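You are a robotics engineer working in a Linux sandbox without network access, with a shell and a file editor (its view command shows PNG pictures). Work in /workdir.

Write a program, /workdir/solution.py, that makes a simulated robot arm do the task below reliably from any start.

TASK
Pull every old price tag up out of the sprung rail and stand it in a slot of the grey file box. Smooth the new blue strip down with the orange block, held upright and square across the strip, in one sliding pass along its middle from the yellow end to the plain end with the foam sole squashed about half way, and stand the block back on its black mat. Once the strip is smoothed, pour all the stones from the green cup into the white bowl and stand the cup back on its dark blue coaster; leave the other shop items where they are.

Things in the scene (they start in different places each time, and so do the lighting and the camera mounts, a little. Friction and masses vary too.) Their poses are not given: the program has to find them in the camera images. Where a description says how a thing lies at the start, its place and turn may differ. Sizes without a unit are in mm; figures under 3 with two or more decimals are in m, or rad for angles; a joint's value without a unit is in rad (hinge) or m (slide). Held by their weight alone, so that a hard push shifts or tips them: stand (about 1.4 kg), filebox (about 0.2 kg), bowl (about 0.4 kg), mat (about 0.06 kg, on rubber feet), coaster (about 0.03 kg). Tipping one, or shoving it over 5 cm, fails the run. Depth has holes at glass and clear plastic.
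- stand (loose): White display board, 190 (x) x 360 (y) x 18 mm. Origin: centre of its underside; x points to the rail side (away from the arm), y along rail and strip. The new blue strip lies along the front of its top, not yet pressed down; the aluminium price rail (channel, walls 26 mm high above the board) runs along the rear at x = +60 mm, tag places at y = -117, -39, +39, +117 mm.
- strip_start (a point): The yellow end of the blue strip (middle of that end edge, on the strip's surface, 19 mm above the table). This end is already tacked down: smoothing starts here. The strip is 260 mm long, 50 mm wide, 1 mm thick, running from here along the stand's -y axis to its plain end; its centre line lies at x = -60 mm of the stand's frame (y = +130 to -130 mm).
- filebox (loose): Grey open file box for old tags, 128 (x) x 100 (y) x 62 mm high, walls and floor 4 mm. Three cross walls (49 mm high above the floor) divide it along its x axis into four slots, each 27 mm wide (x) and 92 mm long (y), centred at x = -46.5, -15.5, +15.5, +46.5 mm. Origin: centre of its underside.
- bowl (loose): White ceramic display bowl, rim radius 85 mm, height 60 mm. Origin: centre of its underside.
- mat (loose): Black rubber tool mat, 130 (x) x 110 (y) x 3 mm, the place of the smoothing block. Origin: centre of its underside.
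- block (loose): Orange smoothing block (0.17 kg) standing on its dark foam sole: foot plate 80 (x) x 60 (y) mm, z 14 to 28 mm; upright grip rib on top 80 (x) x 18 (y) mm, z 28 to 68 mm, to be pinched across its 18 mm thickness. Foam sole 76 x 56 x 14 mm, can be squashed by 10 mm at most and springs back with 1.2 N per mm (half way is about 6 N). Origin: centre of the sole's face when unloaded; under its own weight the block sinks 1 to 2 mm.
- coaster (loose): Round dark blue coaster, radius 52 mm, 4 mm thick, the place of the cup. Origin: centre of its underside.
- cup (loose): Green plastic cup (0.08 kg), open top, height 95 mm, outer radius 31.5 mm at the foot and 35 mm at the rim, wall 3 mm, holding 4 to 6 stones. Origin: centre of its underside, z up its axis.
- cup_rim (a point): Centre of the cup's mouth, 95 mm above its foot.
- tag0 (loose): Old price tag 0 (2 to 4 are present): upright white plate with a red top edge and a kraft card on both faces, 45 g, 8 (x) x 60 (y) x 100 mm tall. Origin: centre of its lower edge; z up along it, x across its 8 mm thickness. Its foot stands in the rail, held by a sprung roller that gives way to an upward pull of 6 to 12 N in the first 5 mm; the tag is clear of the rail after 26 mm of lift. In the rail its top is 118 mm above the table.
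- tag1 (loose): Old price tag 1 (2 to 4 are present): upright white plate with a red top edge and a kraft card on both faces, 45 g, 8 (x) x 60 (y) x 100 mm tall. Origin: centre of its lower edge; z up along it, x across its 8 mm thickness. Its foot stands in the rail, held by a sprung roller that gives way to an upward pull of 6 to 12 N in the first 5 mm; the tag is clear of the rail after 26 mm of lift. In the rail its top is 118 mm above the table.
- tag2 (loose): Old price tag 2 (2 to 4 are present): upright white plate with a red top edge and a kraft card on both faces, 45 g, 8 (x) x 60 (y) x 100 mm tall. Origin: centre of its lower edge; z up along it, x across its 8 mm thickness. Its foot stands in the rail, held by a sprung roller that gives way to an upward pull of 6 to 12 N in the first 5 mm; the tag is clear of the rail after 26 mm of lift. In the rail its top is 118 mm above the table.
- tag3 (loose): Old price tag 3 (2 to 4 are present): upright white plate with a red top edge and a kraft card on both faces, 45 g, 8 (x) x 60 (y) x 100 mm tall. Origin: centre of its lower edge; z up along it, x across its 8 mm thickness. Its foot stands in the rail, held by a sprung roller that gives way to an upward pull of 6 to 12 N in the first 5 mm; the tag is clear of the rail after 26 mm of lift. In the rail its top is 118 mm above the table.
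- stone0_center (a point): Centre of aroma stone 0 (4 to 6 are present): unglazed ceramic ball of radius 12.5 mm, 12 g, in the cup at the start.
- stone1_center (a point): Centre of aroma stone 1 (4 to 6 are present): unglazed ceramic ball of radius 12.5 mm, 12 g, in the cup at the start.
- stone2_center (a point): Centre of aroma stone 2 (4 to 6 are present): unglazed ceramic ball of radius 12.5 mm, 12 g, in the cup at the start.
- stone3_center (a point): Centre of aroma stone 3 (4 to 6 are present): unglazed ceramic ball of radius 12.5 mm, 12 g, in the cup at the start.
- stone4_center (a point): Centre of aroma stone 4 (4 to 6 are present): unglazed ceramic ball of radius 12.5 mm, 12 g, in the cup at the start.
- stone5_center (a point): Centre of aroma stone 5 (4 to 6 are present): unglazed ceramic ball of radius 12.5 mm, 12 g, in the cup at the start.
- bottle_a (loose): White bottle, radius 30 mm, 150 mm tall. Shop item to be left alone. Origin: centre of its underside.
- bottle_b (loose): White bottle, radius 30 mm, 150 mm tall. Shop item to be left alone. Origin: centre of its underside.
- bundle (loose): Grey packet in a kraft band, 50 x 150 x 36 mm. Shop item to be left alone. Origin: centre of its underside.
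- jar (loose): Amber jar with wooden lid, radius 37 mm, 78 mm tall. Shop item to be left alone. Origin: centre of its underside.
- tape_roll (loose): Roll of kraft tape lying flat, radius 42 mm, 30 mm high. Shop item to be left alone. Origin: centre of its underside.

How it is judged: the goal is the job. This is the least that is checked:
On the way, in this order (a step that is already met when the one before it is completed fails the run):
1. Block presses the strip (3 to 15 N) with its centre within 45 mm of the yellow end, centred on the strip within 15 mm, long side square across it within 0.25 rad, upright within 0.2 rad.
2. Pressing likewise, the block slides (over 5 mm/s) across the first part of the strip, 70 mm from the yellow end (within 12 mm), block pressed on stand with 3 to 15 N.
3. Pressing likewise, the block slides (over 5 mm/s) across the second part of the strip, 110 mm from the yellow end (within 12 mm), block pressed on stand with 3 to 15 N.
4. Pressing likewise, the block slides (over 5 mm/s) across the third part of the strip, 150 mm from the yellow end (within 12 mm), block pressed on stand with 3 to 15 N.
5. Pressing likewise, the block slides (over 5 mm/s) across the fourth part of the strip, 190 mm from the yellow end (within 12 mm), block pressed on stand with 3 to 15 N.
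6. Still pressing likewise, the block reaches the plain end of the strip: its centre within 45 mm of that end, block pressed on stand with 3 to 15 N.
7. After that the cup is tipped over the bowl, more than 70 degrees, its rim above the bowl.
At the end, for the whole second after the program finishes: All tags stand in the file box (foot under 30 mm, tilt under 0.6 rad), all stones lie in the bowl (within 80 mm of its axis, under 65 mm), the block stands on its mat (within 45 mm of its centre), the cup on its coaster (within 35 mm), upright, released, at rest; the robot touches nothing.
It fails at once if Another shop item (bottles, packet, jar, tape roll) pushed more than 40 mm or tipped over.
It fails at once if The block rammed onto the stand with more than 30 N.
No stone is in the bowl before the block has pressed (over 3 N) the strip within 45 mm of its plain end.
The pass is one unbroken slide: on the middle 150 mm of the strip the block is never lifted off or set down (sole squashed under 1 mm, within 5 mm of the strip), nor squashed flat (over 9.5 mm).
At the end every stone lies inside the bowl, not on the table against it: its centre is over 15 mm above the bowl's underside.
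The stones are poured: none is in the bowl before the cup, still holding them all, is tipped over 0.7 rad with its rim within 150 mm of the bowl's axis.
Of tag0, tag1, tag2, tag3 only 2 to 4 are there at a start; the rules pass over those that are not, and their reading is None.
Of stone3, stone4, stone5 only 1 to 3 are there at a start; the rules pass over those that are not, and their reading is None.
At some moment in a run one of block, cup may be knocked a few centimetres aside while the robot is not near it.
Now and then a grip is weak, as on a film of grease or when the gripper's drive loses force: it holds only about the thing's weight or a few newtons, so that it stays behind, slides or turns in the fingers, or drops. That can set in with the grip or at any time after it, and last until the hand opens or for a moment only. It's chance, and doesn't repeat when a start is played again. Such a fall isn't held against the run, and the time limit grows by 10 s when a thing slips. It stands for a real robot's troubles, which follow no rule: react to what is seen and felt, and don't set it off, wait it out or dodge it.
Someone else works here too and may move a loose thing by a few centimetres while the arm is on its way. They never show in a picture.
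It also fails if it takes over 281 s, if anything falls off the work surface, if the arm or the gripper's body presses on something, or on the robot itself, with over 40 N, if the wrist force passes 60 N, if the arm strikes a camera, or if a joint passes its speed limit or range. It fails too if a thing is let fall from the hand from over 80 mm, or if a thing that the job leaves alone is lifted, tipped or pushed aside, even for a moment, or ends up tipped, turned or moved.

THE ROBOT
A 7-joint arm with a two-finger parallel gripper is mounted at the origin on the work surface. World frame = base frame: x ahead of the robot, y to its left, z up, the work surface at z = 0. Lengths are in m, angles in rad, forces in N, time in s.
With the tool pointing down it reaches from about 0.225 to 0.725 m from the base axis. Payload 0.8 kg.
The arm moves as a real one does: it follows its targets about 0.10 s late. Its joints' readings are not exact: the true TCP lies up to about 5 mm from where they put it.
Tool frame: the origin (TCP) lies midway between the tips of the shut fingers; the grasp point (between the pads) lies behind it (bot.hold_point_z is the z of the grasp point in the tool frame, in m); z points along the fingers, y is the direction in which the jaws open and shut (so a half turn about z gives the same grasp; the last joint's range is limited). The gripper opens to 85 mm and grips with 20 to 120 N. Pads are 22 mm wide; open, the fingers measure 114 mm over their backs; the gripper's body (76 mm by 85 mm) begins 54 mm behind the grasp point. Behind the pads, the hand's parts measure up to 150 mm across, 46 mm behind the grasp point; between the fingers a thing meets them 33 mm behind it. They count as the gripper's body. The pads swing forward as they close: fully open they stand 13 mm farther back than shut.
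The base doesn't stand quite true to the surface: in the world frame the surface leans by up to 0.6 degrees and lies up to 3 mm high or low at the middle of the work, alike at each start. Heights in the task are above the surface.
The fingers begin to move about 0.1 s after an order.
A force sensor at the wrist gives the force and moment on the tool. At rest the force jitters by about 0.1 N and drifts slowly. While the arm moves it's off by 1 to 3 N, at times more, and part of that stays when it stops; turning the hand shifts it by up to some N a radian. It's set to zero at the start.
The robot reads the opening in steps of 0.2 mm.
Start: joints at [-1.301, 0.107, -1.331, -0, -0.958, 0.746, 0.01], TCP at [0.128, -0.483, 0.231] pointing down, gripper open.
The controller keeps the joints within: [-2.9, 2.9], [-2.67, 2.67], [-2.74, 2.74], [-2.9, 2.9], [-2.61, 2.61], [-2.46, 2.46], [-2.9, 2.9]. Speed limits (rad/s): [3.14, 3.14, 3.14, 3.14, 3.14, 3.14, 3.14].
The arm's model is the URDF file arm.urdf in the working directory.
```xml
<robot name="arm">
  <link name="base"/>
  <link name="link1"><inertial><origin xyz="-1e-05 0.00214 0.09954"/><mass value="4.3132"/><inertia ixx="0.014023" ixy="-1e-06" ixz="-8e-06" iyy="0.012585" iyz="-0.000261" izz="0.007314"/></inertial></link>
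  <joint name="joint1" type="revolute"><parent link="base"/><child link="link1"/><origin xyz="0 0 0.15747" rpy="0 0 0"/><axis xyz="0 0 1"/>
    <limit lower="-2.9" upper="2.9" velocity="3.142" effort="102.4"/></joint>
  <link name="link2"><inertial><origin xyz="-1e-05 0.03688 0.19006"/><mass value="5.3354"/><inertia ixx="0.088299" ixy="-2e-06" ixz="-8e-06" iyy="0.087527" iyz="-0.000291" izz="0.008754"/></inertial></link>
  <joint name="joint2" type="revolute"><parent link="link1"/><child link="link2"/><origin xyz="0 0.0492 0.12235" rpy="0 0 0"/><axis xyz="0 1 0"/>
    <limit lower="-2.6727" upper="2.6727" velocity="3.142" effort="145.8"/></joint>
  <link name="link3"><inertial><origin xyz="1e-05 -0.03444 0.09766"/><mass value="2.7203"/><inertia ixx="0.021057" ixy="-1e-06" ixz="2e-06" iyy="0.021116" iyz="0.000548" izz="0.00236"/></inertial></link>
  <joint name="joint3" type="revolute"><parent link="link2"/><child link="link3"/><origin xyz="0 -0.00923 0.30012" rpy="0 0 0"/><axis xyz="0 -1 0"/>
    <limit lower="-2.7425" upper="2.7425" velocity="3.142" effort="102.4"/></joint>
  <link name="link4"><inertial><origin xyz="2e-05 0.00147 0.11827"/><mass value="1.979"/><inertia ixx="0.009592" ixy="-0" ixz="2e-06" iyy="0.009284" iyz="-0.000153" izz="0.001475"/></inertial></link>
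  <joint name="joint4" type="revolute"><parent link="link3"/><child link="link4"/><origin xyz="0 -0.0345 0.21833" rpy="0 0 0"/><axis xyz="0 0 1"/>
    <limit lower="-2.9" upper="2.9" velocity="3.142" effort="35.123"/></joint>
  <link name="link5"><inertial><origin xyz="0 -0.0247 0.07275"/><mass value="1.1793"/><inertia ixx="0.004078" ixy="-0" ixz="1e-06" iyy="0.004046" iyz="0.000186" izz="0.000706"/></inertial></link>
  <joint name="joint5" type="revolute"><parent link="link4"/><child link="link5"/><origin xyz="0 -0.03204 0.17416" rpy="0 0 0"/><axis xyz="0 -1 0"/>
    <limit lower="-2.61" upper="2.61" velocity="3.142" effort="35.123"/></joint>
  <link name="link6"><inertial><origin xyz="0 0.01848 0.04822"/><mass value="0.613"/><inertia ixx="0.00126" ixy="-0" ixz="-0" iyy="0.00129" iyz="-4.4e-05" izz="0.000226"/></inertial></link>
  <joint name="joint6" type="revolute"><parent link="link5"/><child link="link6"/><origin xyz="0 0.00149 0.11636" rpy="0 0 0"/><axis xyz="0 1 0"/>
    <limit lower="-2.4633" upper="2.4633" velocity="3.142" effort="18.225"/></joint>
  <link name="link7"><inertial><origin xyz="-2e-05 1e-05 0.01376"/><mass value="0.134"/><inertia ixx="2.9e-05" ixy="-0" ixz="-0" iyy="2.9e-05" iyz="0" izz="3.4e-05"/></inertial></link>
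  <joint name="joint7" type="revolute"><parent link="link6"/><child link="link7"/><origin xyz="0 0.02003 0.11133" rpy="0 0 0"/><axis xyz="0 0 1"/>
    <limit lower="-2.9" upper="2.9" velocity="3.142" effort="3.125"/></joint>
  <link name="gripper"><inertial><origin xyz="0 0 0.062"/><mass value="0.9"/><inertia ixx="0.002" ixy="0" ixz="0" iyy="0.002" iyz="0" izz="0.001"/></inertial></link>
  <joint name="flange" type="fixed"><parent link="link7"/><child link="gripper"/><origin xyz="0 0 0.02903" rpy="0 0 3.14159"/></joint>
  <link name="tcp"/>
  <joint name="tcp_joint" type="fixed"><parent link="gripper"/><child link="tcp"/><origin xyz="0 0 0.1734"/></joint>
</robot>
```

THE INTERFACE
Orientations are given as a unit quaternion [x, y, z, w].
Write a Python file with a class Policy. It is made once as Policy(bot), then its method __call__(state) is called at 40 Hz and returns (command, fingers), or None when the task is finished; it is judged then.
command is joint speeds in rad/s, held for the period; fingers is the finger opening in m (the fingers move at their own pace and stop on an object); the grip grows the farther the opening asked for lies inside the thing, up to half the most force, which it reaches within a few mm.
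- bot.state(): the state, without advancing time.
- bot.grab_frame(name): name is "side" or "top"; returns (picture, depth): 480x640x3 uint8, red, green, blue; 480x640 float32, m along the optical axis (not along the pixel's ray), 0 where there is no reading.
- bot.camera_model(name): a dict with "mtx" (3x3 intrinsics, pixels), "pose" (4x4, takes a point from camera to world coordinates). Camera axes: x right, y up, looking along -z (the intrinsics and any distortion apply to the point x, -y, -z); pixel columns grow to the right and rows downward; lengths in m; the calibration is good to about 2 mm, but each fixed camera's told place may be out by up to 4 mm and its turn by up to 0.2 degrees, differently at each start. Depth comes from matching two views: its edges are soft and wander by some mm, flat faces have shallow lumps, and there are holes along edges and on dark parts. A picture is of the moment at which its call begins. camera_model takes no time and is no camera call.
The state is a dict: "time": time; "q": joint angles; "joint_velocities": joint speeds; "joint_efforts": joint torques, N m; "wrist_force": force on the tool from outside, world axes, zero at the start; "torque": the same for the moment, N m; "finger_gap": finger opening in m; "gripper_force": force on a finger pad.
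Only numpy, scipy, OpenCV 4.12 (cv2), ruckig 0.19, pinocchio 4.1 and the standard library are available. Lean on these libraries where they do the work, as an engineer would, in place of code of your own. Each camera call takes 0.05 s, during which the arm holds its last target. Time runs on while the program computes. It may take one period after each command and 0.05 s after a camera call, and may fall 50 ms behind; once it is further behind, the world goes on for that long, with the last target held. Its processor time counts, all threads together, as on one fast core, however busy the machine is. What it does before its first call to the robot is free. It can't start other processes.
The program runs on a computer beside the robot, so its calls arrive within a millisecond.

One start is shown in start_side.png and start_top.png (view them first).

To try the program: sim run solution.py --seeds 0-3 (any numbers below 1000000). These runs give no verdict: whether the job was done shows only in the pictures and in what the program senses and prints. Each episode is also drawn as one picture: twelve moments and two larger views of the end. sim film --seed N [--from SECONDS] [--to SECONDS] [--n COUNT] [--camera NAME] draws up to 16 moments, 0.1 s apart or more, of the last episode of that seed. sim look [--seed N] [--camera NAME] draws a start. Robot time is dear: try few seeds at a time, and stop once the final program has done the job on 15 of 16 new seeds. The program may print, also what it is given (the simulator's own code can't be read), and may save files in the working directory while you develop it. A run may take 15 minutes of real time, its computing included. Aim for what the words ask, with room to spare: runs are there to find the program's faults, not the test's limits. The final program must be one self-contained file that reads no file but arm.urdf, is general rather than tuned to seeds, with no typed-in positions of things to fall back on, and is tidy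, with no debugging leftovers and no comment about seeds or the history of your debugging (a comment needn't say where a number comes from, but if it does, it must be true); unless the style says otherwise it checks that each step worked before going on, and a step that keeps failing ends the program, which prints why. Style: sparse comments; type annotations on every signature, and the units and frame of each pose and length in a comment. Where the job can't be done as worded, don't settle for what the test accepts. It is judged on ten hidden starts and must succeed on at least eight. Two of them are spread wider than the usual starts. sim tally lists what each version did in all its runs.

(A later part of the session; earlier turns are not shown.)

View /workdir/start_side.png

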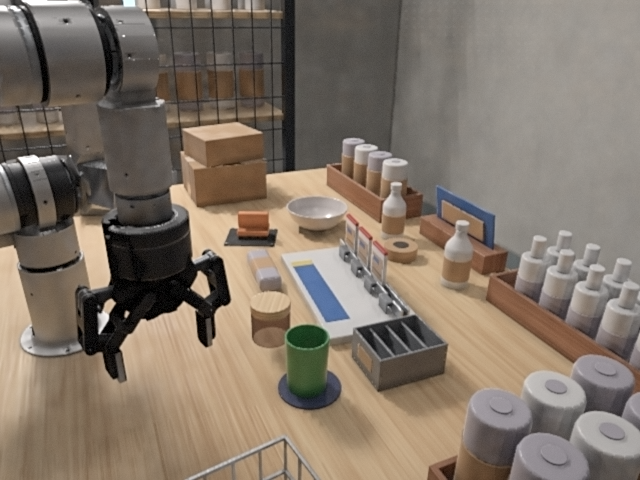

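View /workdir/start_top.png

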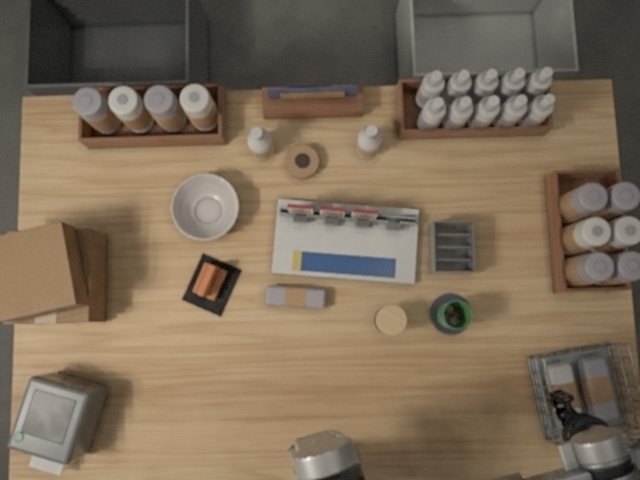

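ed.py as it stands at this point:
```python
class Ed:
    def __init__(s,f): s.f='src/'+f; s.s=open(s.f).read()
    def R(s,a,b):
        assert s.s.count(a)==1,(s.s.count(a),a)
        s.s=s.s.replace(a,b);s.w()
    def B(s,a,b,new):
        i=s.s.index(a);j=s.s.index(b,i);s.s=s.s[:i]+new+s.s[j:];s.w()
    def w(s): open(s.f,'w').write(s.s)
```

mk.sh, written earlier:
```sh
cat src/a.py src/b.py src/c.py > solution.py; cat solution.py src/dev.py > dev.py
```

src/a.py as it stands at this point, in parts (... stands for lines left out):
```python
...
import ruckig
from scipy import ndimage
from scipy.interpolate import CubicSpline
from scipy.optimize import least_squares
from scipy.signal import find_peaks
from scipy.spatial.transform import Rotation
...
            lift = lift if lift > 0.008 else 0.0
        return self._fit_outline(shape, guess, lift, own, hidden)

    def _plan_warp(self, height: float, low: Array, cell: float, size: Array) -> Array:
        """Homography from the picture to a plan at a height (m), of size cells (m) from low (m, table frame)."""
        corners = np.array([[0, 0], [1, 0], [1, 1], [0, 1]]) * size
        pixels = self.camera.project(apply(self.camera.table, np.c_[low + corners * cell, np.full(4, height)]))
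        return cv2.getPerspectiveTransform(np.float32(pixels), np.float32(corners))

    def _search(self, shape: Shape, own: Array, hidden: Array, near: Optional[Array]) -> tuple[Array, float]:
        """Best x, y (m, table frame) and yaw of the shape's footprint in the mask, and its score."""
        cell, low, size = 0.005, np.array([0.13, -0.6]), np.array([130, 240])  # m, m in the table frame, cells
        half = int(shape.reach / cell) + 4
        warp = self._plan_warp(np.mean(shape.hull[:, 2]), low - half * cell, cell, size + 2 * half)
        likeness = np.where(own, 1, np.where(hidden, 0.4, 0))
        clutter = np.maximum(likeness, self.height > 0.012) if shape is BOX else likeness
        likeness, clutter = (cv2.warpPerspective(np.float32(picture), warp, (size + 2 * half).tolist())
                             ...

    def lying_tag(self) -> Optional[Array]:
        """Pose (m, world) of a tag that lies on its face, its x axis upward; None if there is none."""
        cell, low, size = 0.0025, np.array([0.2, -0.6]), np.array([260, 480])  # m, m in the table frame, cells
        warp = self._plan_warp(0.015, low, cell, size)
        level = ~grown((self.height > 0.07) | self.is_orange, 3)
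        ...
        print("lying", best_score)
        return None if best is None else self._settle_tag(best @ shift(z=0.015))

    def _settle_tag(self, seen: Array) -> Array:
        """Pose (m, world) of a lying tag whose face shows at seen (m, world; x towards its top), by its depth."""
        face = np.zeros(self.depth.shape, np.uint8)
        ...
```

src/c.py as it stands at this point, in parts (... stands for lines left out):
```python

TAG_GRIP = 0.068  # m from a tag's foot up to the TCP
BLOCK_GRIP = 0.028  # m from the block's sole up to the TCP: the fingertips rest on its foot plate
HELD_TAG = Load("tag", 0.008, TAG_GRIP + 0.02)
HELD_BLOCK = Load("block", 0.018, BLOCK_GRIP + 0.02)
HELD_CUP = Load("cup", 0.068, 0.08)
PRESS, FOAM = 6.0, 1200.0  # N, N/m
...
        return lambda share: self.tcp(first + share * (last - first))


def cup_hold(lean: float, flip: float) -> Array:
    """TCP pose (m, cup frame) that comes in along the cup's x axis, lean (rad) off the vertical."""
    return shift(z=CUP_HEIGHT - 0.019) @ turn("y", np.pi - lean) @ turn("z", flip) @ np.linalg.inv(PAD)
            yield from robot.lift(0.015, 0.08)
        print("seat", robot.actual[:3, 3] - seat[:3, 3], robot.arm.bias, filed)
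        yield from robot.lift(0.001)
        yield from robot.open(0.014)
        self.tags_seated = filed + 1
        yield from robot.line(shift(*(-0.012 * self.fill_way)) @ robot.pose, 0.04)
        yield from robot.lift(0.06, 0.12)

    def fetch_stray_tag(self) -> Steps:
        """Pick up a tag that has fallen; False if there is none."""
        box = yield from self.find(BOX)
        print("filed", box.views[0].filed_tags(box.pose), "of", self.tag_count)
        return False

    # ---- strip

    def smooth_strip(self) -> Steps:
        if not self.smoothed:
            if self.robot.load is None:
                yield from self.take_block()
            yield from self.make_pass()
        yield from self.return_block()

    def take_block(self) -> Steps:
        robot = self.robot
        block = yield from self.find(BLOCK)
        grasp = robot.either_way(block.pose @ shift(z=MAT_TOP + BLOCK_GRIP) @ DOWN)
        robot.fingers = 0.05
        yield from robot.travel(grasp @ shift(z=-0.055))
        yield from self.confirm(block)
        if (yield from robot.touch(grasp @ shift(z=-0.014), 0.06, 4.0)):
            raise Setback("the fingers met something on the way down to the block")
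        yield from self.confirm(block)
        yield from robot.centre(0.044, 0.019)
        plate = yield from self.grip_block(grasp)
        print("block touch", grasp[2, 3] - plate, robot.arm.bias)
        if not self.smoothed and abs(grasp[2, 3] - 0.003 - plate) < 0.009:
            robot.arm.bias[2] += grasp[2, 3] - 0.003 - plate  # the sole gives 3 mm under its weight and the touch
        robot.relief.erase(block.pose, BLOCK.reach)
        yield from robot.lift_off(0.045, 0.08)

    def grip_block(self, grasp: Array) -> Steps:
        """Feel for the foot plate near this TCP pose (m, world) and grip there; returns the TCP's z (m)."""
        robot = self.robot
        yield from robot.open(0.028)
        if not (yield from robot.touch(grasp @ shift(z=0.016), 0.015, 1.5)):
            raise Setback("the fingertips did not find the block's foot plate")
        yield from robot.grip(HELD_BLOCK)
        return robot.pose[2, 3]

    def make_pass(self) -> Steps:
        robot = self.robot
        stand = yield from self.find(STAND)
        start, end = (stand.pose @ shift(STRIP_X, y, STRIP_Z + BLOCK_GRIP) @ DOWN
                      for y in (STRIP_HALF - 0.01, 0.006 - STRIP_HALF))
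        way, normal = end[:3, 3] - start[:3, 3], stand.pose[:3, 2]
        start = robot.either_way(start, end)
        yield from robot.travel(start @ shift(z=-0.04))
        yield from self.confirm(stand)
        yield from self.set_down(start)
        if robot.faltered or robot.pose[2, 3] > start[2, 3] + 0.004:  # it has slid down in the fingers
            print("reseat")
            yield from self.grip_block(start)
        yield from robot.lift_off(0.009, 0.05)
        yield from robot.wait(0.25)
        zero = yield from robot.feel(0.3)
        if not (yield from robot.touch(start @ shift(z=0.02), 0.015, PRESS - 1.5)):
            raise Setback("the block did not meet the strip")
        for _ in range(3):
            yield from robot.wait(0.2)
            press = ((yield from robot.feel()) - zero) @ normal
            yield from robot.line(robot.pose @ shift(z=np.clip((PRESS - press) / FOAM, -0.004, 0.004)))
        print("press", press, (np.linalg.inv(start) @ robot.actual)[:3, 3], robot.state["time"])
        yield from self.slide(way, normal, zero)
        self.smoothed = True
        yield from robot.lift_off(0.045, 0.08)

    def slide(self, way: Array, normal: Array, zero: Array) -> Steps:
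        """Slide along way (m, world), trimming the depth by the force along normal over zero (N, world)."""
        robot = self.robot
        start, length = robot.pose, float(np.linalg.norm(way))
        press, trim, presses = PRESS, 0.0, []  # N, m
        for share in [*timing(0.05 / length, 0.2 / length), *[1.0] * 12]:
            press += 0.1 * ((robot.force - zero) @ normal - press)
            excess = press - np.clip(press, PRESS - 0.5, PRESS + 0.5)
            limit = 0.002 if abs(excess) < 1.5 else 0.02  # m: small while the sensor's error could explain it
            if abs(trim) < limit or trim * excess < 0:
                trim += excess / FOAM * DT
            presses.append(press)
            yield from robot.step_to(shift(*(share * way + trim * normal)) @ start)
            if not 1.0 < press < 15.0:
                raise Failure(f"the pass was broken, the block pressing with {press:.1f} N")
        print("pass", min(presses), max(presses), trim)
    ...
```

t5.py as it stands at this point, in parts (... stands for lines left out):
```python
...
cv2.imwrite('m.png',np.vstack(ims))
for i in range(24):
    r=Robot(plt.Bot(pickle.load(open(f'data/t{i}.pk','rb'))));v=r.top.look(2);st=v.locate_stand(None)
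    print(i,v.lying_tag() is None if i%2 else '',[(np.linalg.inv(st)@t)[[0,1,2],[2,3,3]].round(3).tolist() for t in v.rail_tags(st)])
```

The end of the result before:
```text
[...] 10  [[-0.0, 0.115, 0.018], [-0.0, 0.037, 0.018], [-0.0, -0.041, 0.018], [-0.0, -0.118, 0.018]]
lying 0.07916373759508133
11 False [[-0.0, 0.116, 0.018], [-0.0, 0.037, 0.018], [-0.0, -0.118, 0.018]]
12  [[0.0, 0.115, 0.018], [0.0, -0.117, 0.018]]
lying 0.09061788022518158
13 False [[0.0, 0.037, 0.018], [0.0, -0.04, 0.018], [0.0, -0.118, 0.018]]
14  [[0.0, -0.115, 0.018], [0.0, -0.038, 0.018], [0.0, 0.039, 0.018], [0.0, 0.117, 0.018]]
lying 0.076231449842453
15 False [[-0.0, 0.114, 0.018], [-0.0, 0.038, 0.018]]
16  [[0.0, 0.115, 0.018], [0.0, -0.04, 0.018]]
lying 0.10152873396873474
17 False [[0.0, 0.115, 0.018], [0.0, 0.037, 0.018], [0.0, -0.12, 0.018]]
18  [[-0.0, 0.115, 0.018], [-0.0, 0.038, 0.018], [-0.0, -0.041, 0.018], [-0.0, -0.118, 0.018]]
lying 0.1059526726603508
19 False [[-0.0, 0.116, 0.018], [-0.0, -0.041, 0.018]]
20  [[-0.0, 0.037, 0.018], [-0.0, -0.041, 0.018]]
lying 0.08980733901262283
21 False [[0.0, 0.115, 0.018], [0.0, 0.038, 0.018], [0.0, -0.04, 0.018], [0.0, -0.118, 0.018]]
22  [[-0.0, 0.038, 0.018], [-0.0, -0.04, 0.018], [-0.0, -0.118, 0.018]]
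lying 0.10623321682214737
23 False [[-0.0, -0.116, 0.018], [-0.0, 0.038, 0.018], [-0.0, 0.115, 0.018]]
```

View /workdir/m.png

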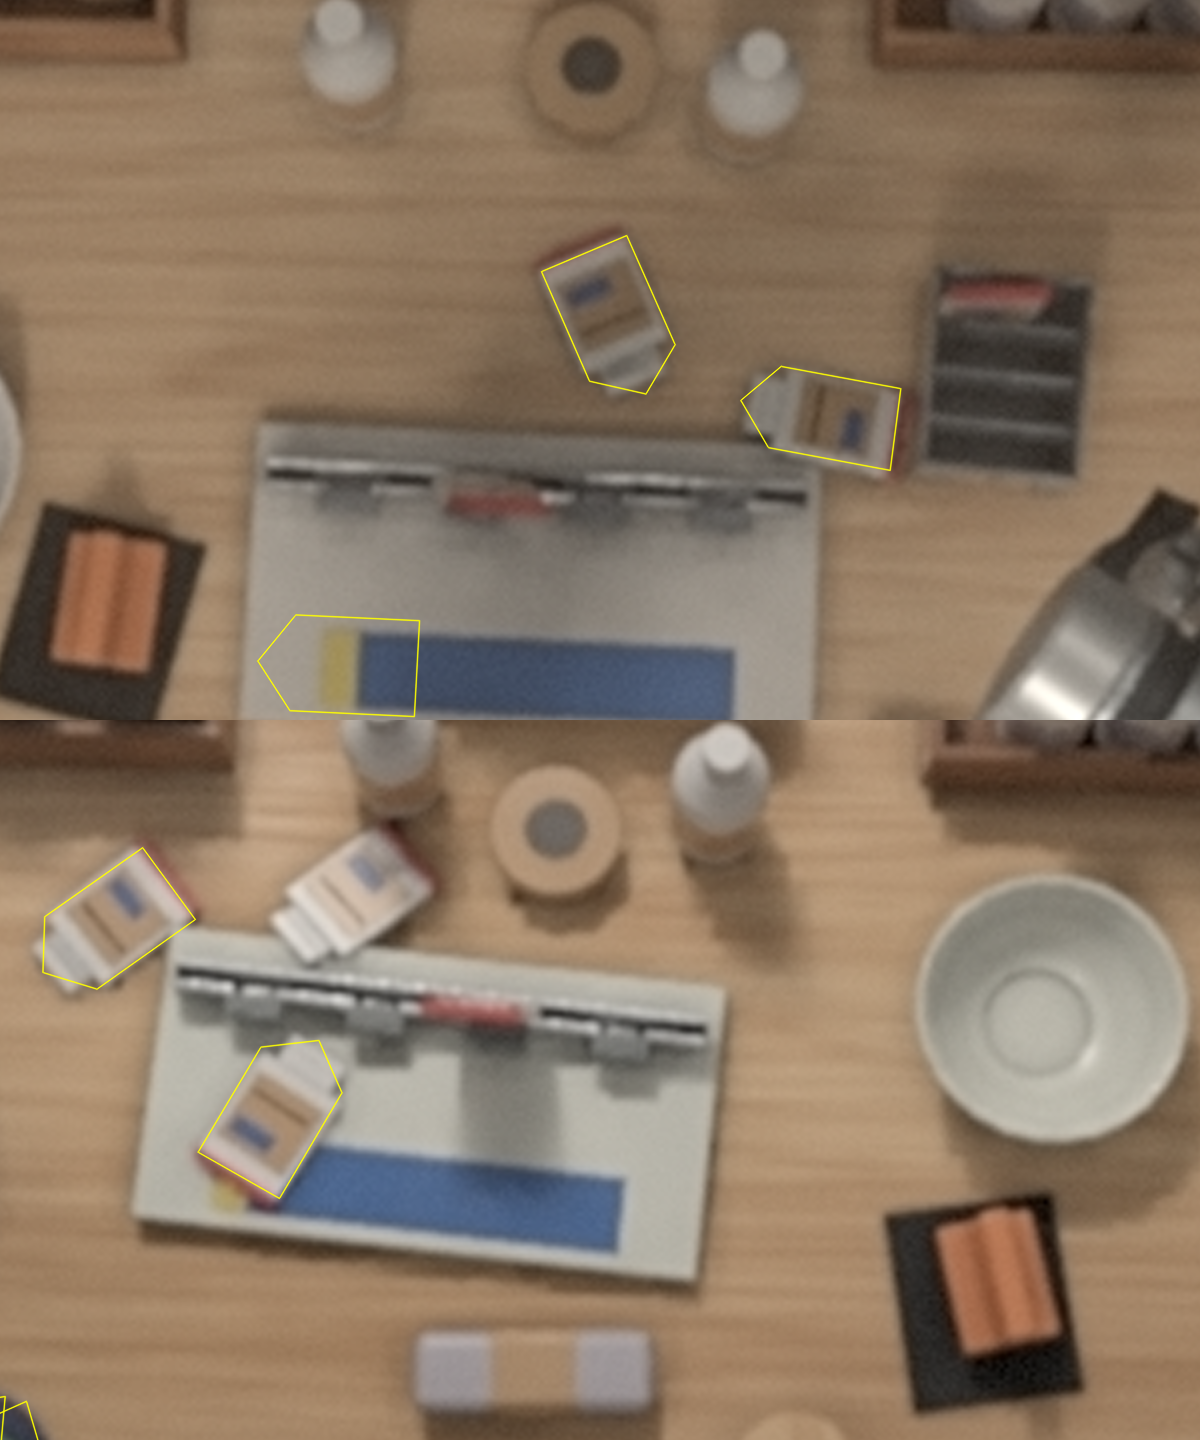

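```bash
cd /workdir; python3 - <<'E'
from ed import Ed
a=Ed('a.py');c=Ed('c.py');b=Ed('b.py')
a.B("        cell, low, size = 0.0025","    def _settle_tag",'''        low = ~grown((self.height > 0.07) | opened(self.is_orange, 5) | self.is_green, 5)
        redness = np.clip((self.red + 0.8 * self.blue - 0.04) / 0.12, 0, 1) * (self.red > 0.08) * low
        kraftness = np.clip((self.red - self.blue) / 0.25, 0, 1) * low
        whiteness = np.clip(1.2 - (np.abs(self.red) + np.abs(self.blue)) / 0.25, 0, 1) * low

        def patch(along: tuple[float, float], across: Sequence[float]) -> Array:  # m from the face's middle
            return np.array([[x, y, 0.0] for x in np.arange(*along, 0.004) for y in across])

        parts = ((redness, patch((0.05, 0.051), np.linspace(-0.029, 0.029, 15))),
                 (kraftness, patch((-0.014, 0.011), (-0.017, -0.006, 0.006, 0.017))),
                 (whiteness, np.r_[patch((-0.024, 0.042), (-0.027, 0.027)), patch((-0.046, -0.024), (-0.012, 0.012))]))

        def face(params: Array) -> Array:  # the red band's x, y (m, table frame), and the yaw
            return self.camera.on_table(*params) @ shift(x=-0.05, z=0.015)

        def mismatch(params: Array) -> float:
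            return 1 - float(np.prod([ndimage.map_coordinates(
                picture, self.camera.project(apply(face(params), points)).T[::-1], order=1).mean()
                for picture, points in parts]))

        labels, count = ndimage.label(grown(redness > 0.5, 3))
        fits = []
        for label in range(1, count + 1):
            band = self.at_height((labels == label) & (redness > 0.5), self.camera.table, 0.015)[:, :2]
            if 8 < len(band) < 300:
                guess = min((np.r_[band.mean(axis=0), yaw] for yaw in np.arange(60) * np.pi / 30), key=mismatch)
                simplex = guess + np.r_[np.zeros((1, 3)), np.diag([0.004, 0.004, 0.08])]
                fits.append(minimize(mismatch, guess, method="Nelder-Mead",
                                     options={"initial_simplex": simplex, "maxfev": 90}))
        print("lying", sorted(round(1 - fit.fun, 2) for fit in fits))
        best = min(fits, key=lambda fit: fit.fun, default=None)
        return None if best is None or best.fun > 0.85 else self._settle_tag(face(best.x))

''')
a.R("import least_squares","import least_squares, minimize")
a.B("    def _plan_warp","    def _search","")
a.R("""        warp = self._plan_warp(np.mean(shape.hull[:, 2]), low - half * cell, cell, size + 2 * half)
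""","""        corners = np.array([[0, 0], [1, 0], [1, 1], [0, 1]]) * size
        level = np.c_[low + corners * cell, np.full(4, np.mean(shape.hull[:, 2]))]
        warp = cv2.getPerspectiveTransform(np.float32(self.camera.project(apply(self.camera.table, level))),
                                           np.float32(corners + half))
""")
c.B("    def fetch_stray_tag","    # ---- strip",'''    def fetch_stray_tag(self) -> Steps:
        """Pick up a tag that has fallen, by its edges; False if none is missing from the box."""
        robot = self.robot
        box = yield from self.find(BOX)
        filed = box.views[0].filed_tags(box.pose)
        print("filed", filed, "of", self.tag_count)
        tag = None if filed >= self.tag_count else (yield from self.find_lying_tag())
        if tag is None:
            if max(filed, self.tags_seated) < self.tag_count:
                raise Setback("a tag is missing")
            return False
        self.tags_seated = filed
        if not self.edge_holds(tag, box.pose):
            yield from self.turn_lying_tag(tag, box.pose)
            tag = yield from self.find_lying_tag()
        holds = [] if tag is None else self.edge_holds(tag, box.pose)
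        if not holds:
            raise Setback("there is no way to take the fallen tag")
        self.hold = holds[0]
        yield from self.grip_edges(tag, self.hold)
        return True

    def find_lying_tag(self) -> Steps:
        """Pose (m, world) of a fallen tag, looked for round the stand and the box; None if none is seen."""
        robot = self.robot
        ring = np.r_[circle(0.08, 0.0), circle(0.16, 0.0)]
        for place in (np.zeros((0, 3)), apply(self.known[BOX.name], ring), apply(self.known[STAND.name], 1.5 * ring)):
            yield from robot.uncover(place)
            tag = (yield from robot.look()).lying_tag()
            if tag is not None:
                yield from robot.uncover(apply(tag @ shift(z=TAG_HEIGHT / 2) @ turn("y", np.pi / 2), ring / 2))
                return (yield from robot.look()).lying_tag()
        return None

    def finger_room(self, tag: Array, hold: Array) -> bool:
        """Whether the open fingers can come down beside a lying tag (m, world) to hold (m, tag frame)."""
        tips = apply(tag, np.array([[0.0, y, hold[2, 3]] for y in (-0.049, 0.049)]))
        return (all(self.robot.relief.highest(tip[None], 0.01) < tip[2] + 0.01 for tip in tips)
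                and self.robot.strain([tag @ shift(x=0.02) @ hold]) < np.inf)

    def edge_holds(self, tag: Array, box: Array) -> list[Array]:
        """Holds (m, tag frame) on the edges of a lying tag (m, world) that can stand it in the box (m, world)."""
        slot = box @ (np.eye(4) if box[:3, 0] @ self.fill_way > 0 else HALF_TURN)
        holds = [edge_hold(0.08, lean, flip) for lean in (0.75, 0.55, 0.35) for flip in (0.0, np.pi)]
        return [hold for hold in holds if self.finger_room(tag, hold) and min(
            self.robot.strain([slot @ shift(z=0.03) @ hold @ flip]) for flip in (np.eye(4), HALF_TURN)) < np.inf]

    def turn_lying_tag(self, tag: Array, box: Array) -> Steps:
        """Lay a fallen tag (m, world) on a free spot, turned so that it can be stood in the box (m, world)."""
        robot = self.robot
        holds = [hold for along in (0.055, 0.04, 0.07, 0.085, 0.028) for flip in (0.0, np.pi)
                 if self.finger_room(tag, hold := edge_hold(along, 0.0, flip))]
        spots = [robot.top.on_table(radius * np.cos(angle), radius * np.sin(angle), angle)
                 for radius in (0.4, 0.46, 0.52, 0.58) for angle in np.linspace(-0.9, 0.9, 19)]
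        spots = [spot for spot in spots if robot.relief.highest(spot[None, :3, 3], 0.08) < spot[2, 3] + 0.014]
        flat = turn("y", -np.pi / 2) @ shift(TAG_THICKNESS / 2, 0.0, -TAG_HEIGHT / 2)  # its top towards the arm
        places = (spot @ turn("z", yaw) @ flat for spot in sorted(spots, key=lambda spot: apart(spot, box))
                  for yaw in (0.0, 0.7, -0.7))
        place = next((place for place in places if self.edge_holds(place, box)), None)
        if not holds or place is None:
            raise Setback("there is no room to turn the fallen tag")
        yield from self.grip_edges(tag, holds[0])
        seat = robot.either_way(place @ holds[0])
        yield from robot.travel(shift(z=0.03) @ seat)
        yield from self.set_down(seat)
        yield from robot.lift(0.002)
        yield from robot.open(0.075)
        yield from robot.lift(0.06)

    def grip_edges(self, tag: Array, hold: Array) -> Steps:
        """Take a lying tag (m, world) at hold (m, tag frame), feeling for what it lies on."""
        robot = self.robot
        grasp, normal = tag @ hold, tag[:3, 0]
        robot.fingers = 0.078
        yield from robot.travel(shift(*(0.03 * normal)) @ grasp)
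        advance = 0.0055 * -(grasp[:3, 2] @ normal)  # m: how much lower the pads get as they close
        if (yield from robot.touch(shift(*(-(advance + 0.007) * normal)) @ grasp, 0.02, 2.5)):
            grasp = shift(*((advance + 0.001) * normal)) @ robot.pose
        yield from robot.line(grasp, 0.03)
        yield from robot.grip(HELD_EDGES)
        yield from robot.lift_off(0.04, 0.08)

''')
c.R("def cup_hold(",'''def edge_hold(along: float, lean: float, flip: float) -> Array:
    """TCP pose (m, tag frame) on the tag's edges, along (m) from its foot, leaning (rad) from its face to its top."""
    corner = 0.011 * np.sin(lean) - 0.0046 * np.cos(lean)  # m by which the pads reach past the TCP
    return (shift(x=corner + 0.001 - TAG_THICKNESS / 2, z=along) @ turn("y", -np.pi / 2 - lean)
            @ turn("z", flip))


def cup_hold(''')
c.R('HELD_TAG = Load("tag", 0.008, TAG_GRIP + 0.02)\n','HELD_TAG = Load("tag", TAG_THICKNESS, TAG_GRIP + 0.02)\nHELD_EDGES = Load("tag", TAG_WIDTH, 0.09)\n')
c.R("""        yield from robot.open(0.014)
""","""        yield from robot.open(0.014 if robot.load is HELD_TAG else 0.072)
""")
E
sh mk.sh; sed -i "s/ if i%2 else ''//; s/,\[(np.linalg.inv(st)@t)\[\[0,1,2\].*/,len(v.rail_tags(st)))/" t5.py; python3 t5.py | paste -sd' ' | fold -w 200
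```

View /workdir/m.png

```text
[[[-0.227, 0.0, 0.974], [0.06, 0.019, 0.029]]] lying [np.float64(0.06), np.float64(0.07), np.float64(0.65), np.float64(0.67)] 0.0729527473449707 [[0.35, -0.088, 0.933], [-0.243, -0.97, 0.0], [0.587, -
0.13, 0.013]] lying [np.float64(0.06), np.float64(0.07), np.float64(0.65)] 0.05809974670410156 [[-0.0, 0.0, 1.0], [0.911, 0.413, 0.0], [0.595, -0.063, 0.003]] lying [np.float64(0.06), np.float64(0.07)
] [[[-0.188, 0.0, 0.982], [0.06, -0.026, 0.018]]] lying [np.float64(0.0), np.float64(0.0), np.float64(0.0), np.float64(0.0), np.float64(0.0), np.float64(0.0), np.float64(0.0), np.float64(0.0), np.floa
t64(0.0), np.float64(0.0), np.float64(0.0), np.float64(0.01), np.float64(0.02), np.float64(0.02), np.float64(0.14), np.float64(0.15), np.float64(0.16), np.float64(0.21), np.float64(0.22), np.float64(0
.35), np.float64(0.75), np.float64(0.87)] 0.363283634185791 [[-0.0, -0.0, 1.0], [-0.857, 0.515, 0.0], [0.62, 0.17, 0.022]] lying [np.float64(0.0), np.float64(0.0), np.float64(0.0), np.float64(0.0), np
.float64(0.0), np.float64(0.0), np.float64(0.0), np.float64(0.0), np.float64(0.0), np.float64(0.0), np.float64(0.0), np.float64(0.01), np.float64(0.02), np.float64(0.02), np.float64(0.14), np.float64(
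0.15), np.float64(0.16), np.float64(0.21), np.float64(0.22), np.float64(0.35), np.float64(0.75)] 0.3459315299987793 [[0.0, 0.0, 1.0], [0.644, -0.765, 0.0], [0.67, 0.353, 0.003]] lying [np.float64(0.0)
, np.float64(0.0), np.float64(0.0), np.float64(0.0), np.float64(0.0), np.float64(0.0), np.float64(0.0), np.float64(0.0), np.float64(0.0), np.float64(0.0), np.float64(0.0), np.float64(0.0), np.float64(
0.02), np.float64(0.02), np.float64(0.14), np.float64(0.15), np.float64(0.16), np.float64(0.21), np.float64(0.22), np.float64(0.35)] 0.32836461067199707 [[0.208, 0.034, 0.978], [0.642, -0.759, -0.11],
 [0.686, 0.196, 0.021]] lying [np.float64(0.0), np.float64(0.0), np.float64(0.0), np.float64(0.0), np.float64(0.0), np.float64(0.0), np.float64(0.0), np.float64(0.0), np.float64(0.0), np.float64(0.0),
 np.float64(0.0), np.float64(0.0), np.float64(0.02), np.float64(0.02), np.float64(0.14), np.float64(0.15), np.float64(0.16), np.float64(0.21), np.float64(0.22)] 0.32570648193359375 [[0.924, 0.157, 0.3
48], [-0.38, 0.31, 0.871], [0.974, -0.157, -0.061]] lying [np.float64(0.0), np.float64(0.0), np.float64(0.0), np.float64(0.01), np.float64(0.04), np.float64(0.17)] 0 False 3 lying [np.float64(0.0), np
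.float64(0.0), np.float64(0.0), np.float64(0.0), np.float64(0.01)] 1 True 3 lying [np.float64(0.0), np.float64(0.0), np.float64(0.08), np.float64(0.08)] 2 True 4 lying [np.float64(0.0), np.float64(0.0
), np.float64(0.0), np.float64(0.0), np.float64(0.01), np.float64(0.02), np.float64(0.03), np.float64(0.12)] 3 True 4 lying [np.float64(0.0), np.float64(0.0), np.float64(0.0), np.float64(0.0), np.floa
t64(0.0), np.float64(0.0), np.float64(0.0), np.float64(0.0), np.float64(0.01), np.float64(0.01), np.float64(0.01), np.float64(0.03), np.float64(0.05), np.float64(0.07), np.float64(0.07), np.float64(0.
14), np.float64(0.2)] 4 False 4 lying [np.float64(0.08)] 5 True 4 lying [np.float64(0.0), np.float64(0.02), np.float64(0.02), np.float64(0.02), np.float64(0.02), np.float64(0.02), np.float64(0.02), np
.float64(0.02), np.float64(0.11), np.float64(0.14), np.float64(0.19)] 6 False 2 lying [np.float64(0.0), np.float64(0.0), np.float64(0.0), np.float64(0.0), np.float64(0.0), np.float64(0.0), np.float64(
0.0), np.float64(0.0), np.float64(0.0), np.float64(0.0), np.float64(0.0), np.float64(0.02), np.float64(0.02), np.float64(0.12), np.float64(0.17), np.float64(0.2), np.float64(0.21)] 7 False 4 lying [np
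.float64(0.0), np.float64(0.0), np.float64(0.0), np.float64(0.01), np.float64(0.01), np.float64(0.02), np.float64(0.03), np.float64(0.06), np.float64(0.08), np.float64(0.11), np.float64(0.19), np.floa
t64(0.23)] 8 False 2 lying [np.float64(0.0), np.float64(0.0), np.float64(0.01), np.float64(0.01), np.float64(0.02), np.float64(0.09), np.float64(0.1)] 9 True 3 lying [np.float64(0.09), np.float64(0.1)
] 10 True 4 lying [np.float64(0.0), np.float64(0.0), np.float64(0.0), np.float64(0.0), np.float64(0.0), np.float64(0.0), np.float64(0.02), np.float64(0.03), np.float64(0.04)] 11 True 3 lying [np.float
64(0.0), np.float64(0.0), np.float64(0.0), np.float64(0.0), np.float64(0.0), np.float64(0.02), np.float64(0.02), np.float64(0.02), np.float64(0.02), np.float64(0.02), np.float64(0.04), np.float64(0.07
), np.float64(0.1)] 12 True 2 lying [np.float64(0.01), np.float64(0.01), np.float64(0.1), np.float64(0.2)] 13 False 3 lying [np.float64(0.0), np.float64(0.0), np.float64(0.0), np.float64(0.0), np.floa
t64(0.0), np.float64(0.01), np.float64(0.02), np.float64(0.03), np.float64(0.04), np.float64(0.06), np.float64(0.09), np.float64(0.11), np.float64(0.13), np.float64(0.19), np.float64(0.19), np.float64
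(0.21)] 14 False 4 lying [np.float64(0.0), np.float64(0.0), np.float64(0.0), np.float64(0.0), np.float64(0.01), np.float64(0.09), np.float64(0.12), np.float64(0.13)] 15 True 2 lying [np.float64(0.0), 
np.float64(0.0), np.float64(0.0), np.float64(0.0), np.float64(0.04)] 16 True 2 lying [np.float64(0.01), np.float64(0.02), np.float64(0.09), np.float64(0.12)] 17 True 3 lying [np.float64(0.0), np.float
64(0.01), np.float64(0.11), np.float64(0.11)] 18 True 4 lying [np.float64(0.01), np.float64(0.01), np.float64(0.02), np.float64(0.08)] 19 True 2 lying [np.float64(0.0), np.float64(0.0), np.float64(0.0
1), np.float64(0.05), np.float64(0.09), np.float64(0.1), np.float64(0.12), np.float64(0.13), np.float64(0.16), np.float64(0.18)] 20 False 2 lying [np.float64(0.0), np.float64(0.0), np.float64(0.0), np
.float64(0.0), np.float64(0.0), np.float64(0.01), np.float64(0.01), np.float64(0.01), np.float64(0.03), np.float64(0.03), np.float64(0.03), np.float64(0.09)] 21 True 4 lying [np.float64(0.09)] 22 True
 3 lying [np.float64(0.0), np.float64(0.0), np.float64(0.0), np.float64(0.0), np.float64(0.0), np.float64(0.0), np.float64(0.0), np.float64(0.01), np.float64(0.01), np.float64(0.05), np.float64(0.06),
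 np.float64(0.06), np.float64(0.11), np.float64(0.14), np.float64(0.18), np.float64(0.18), np.float64(0.21)] 23 False 3
```

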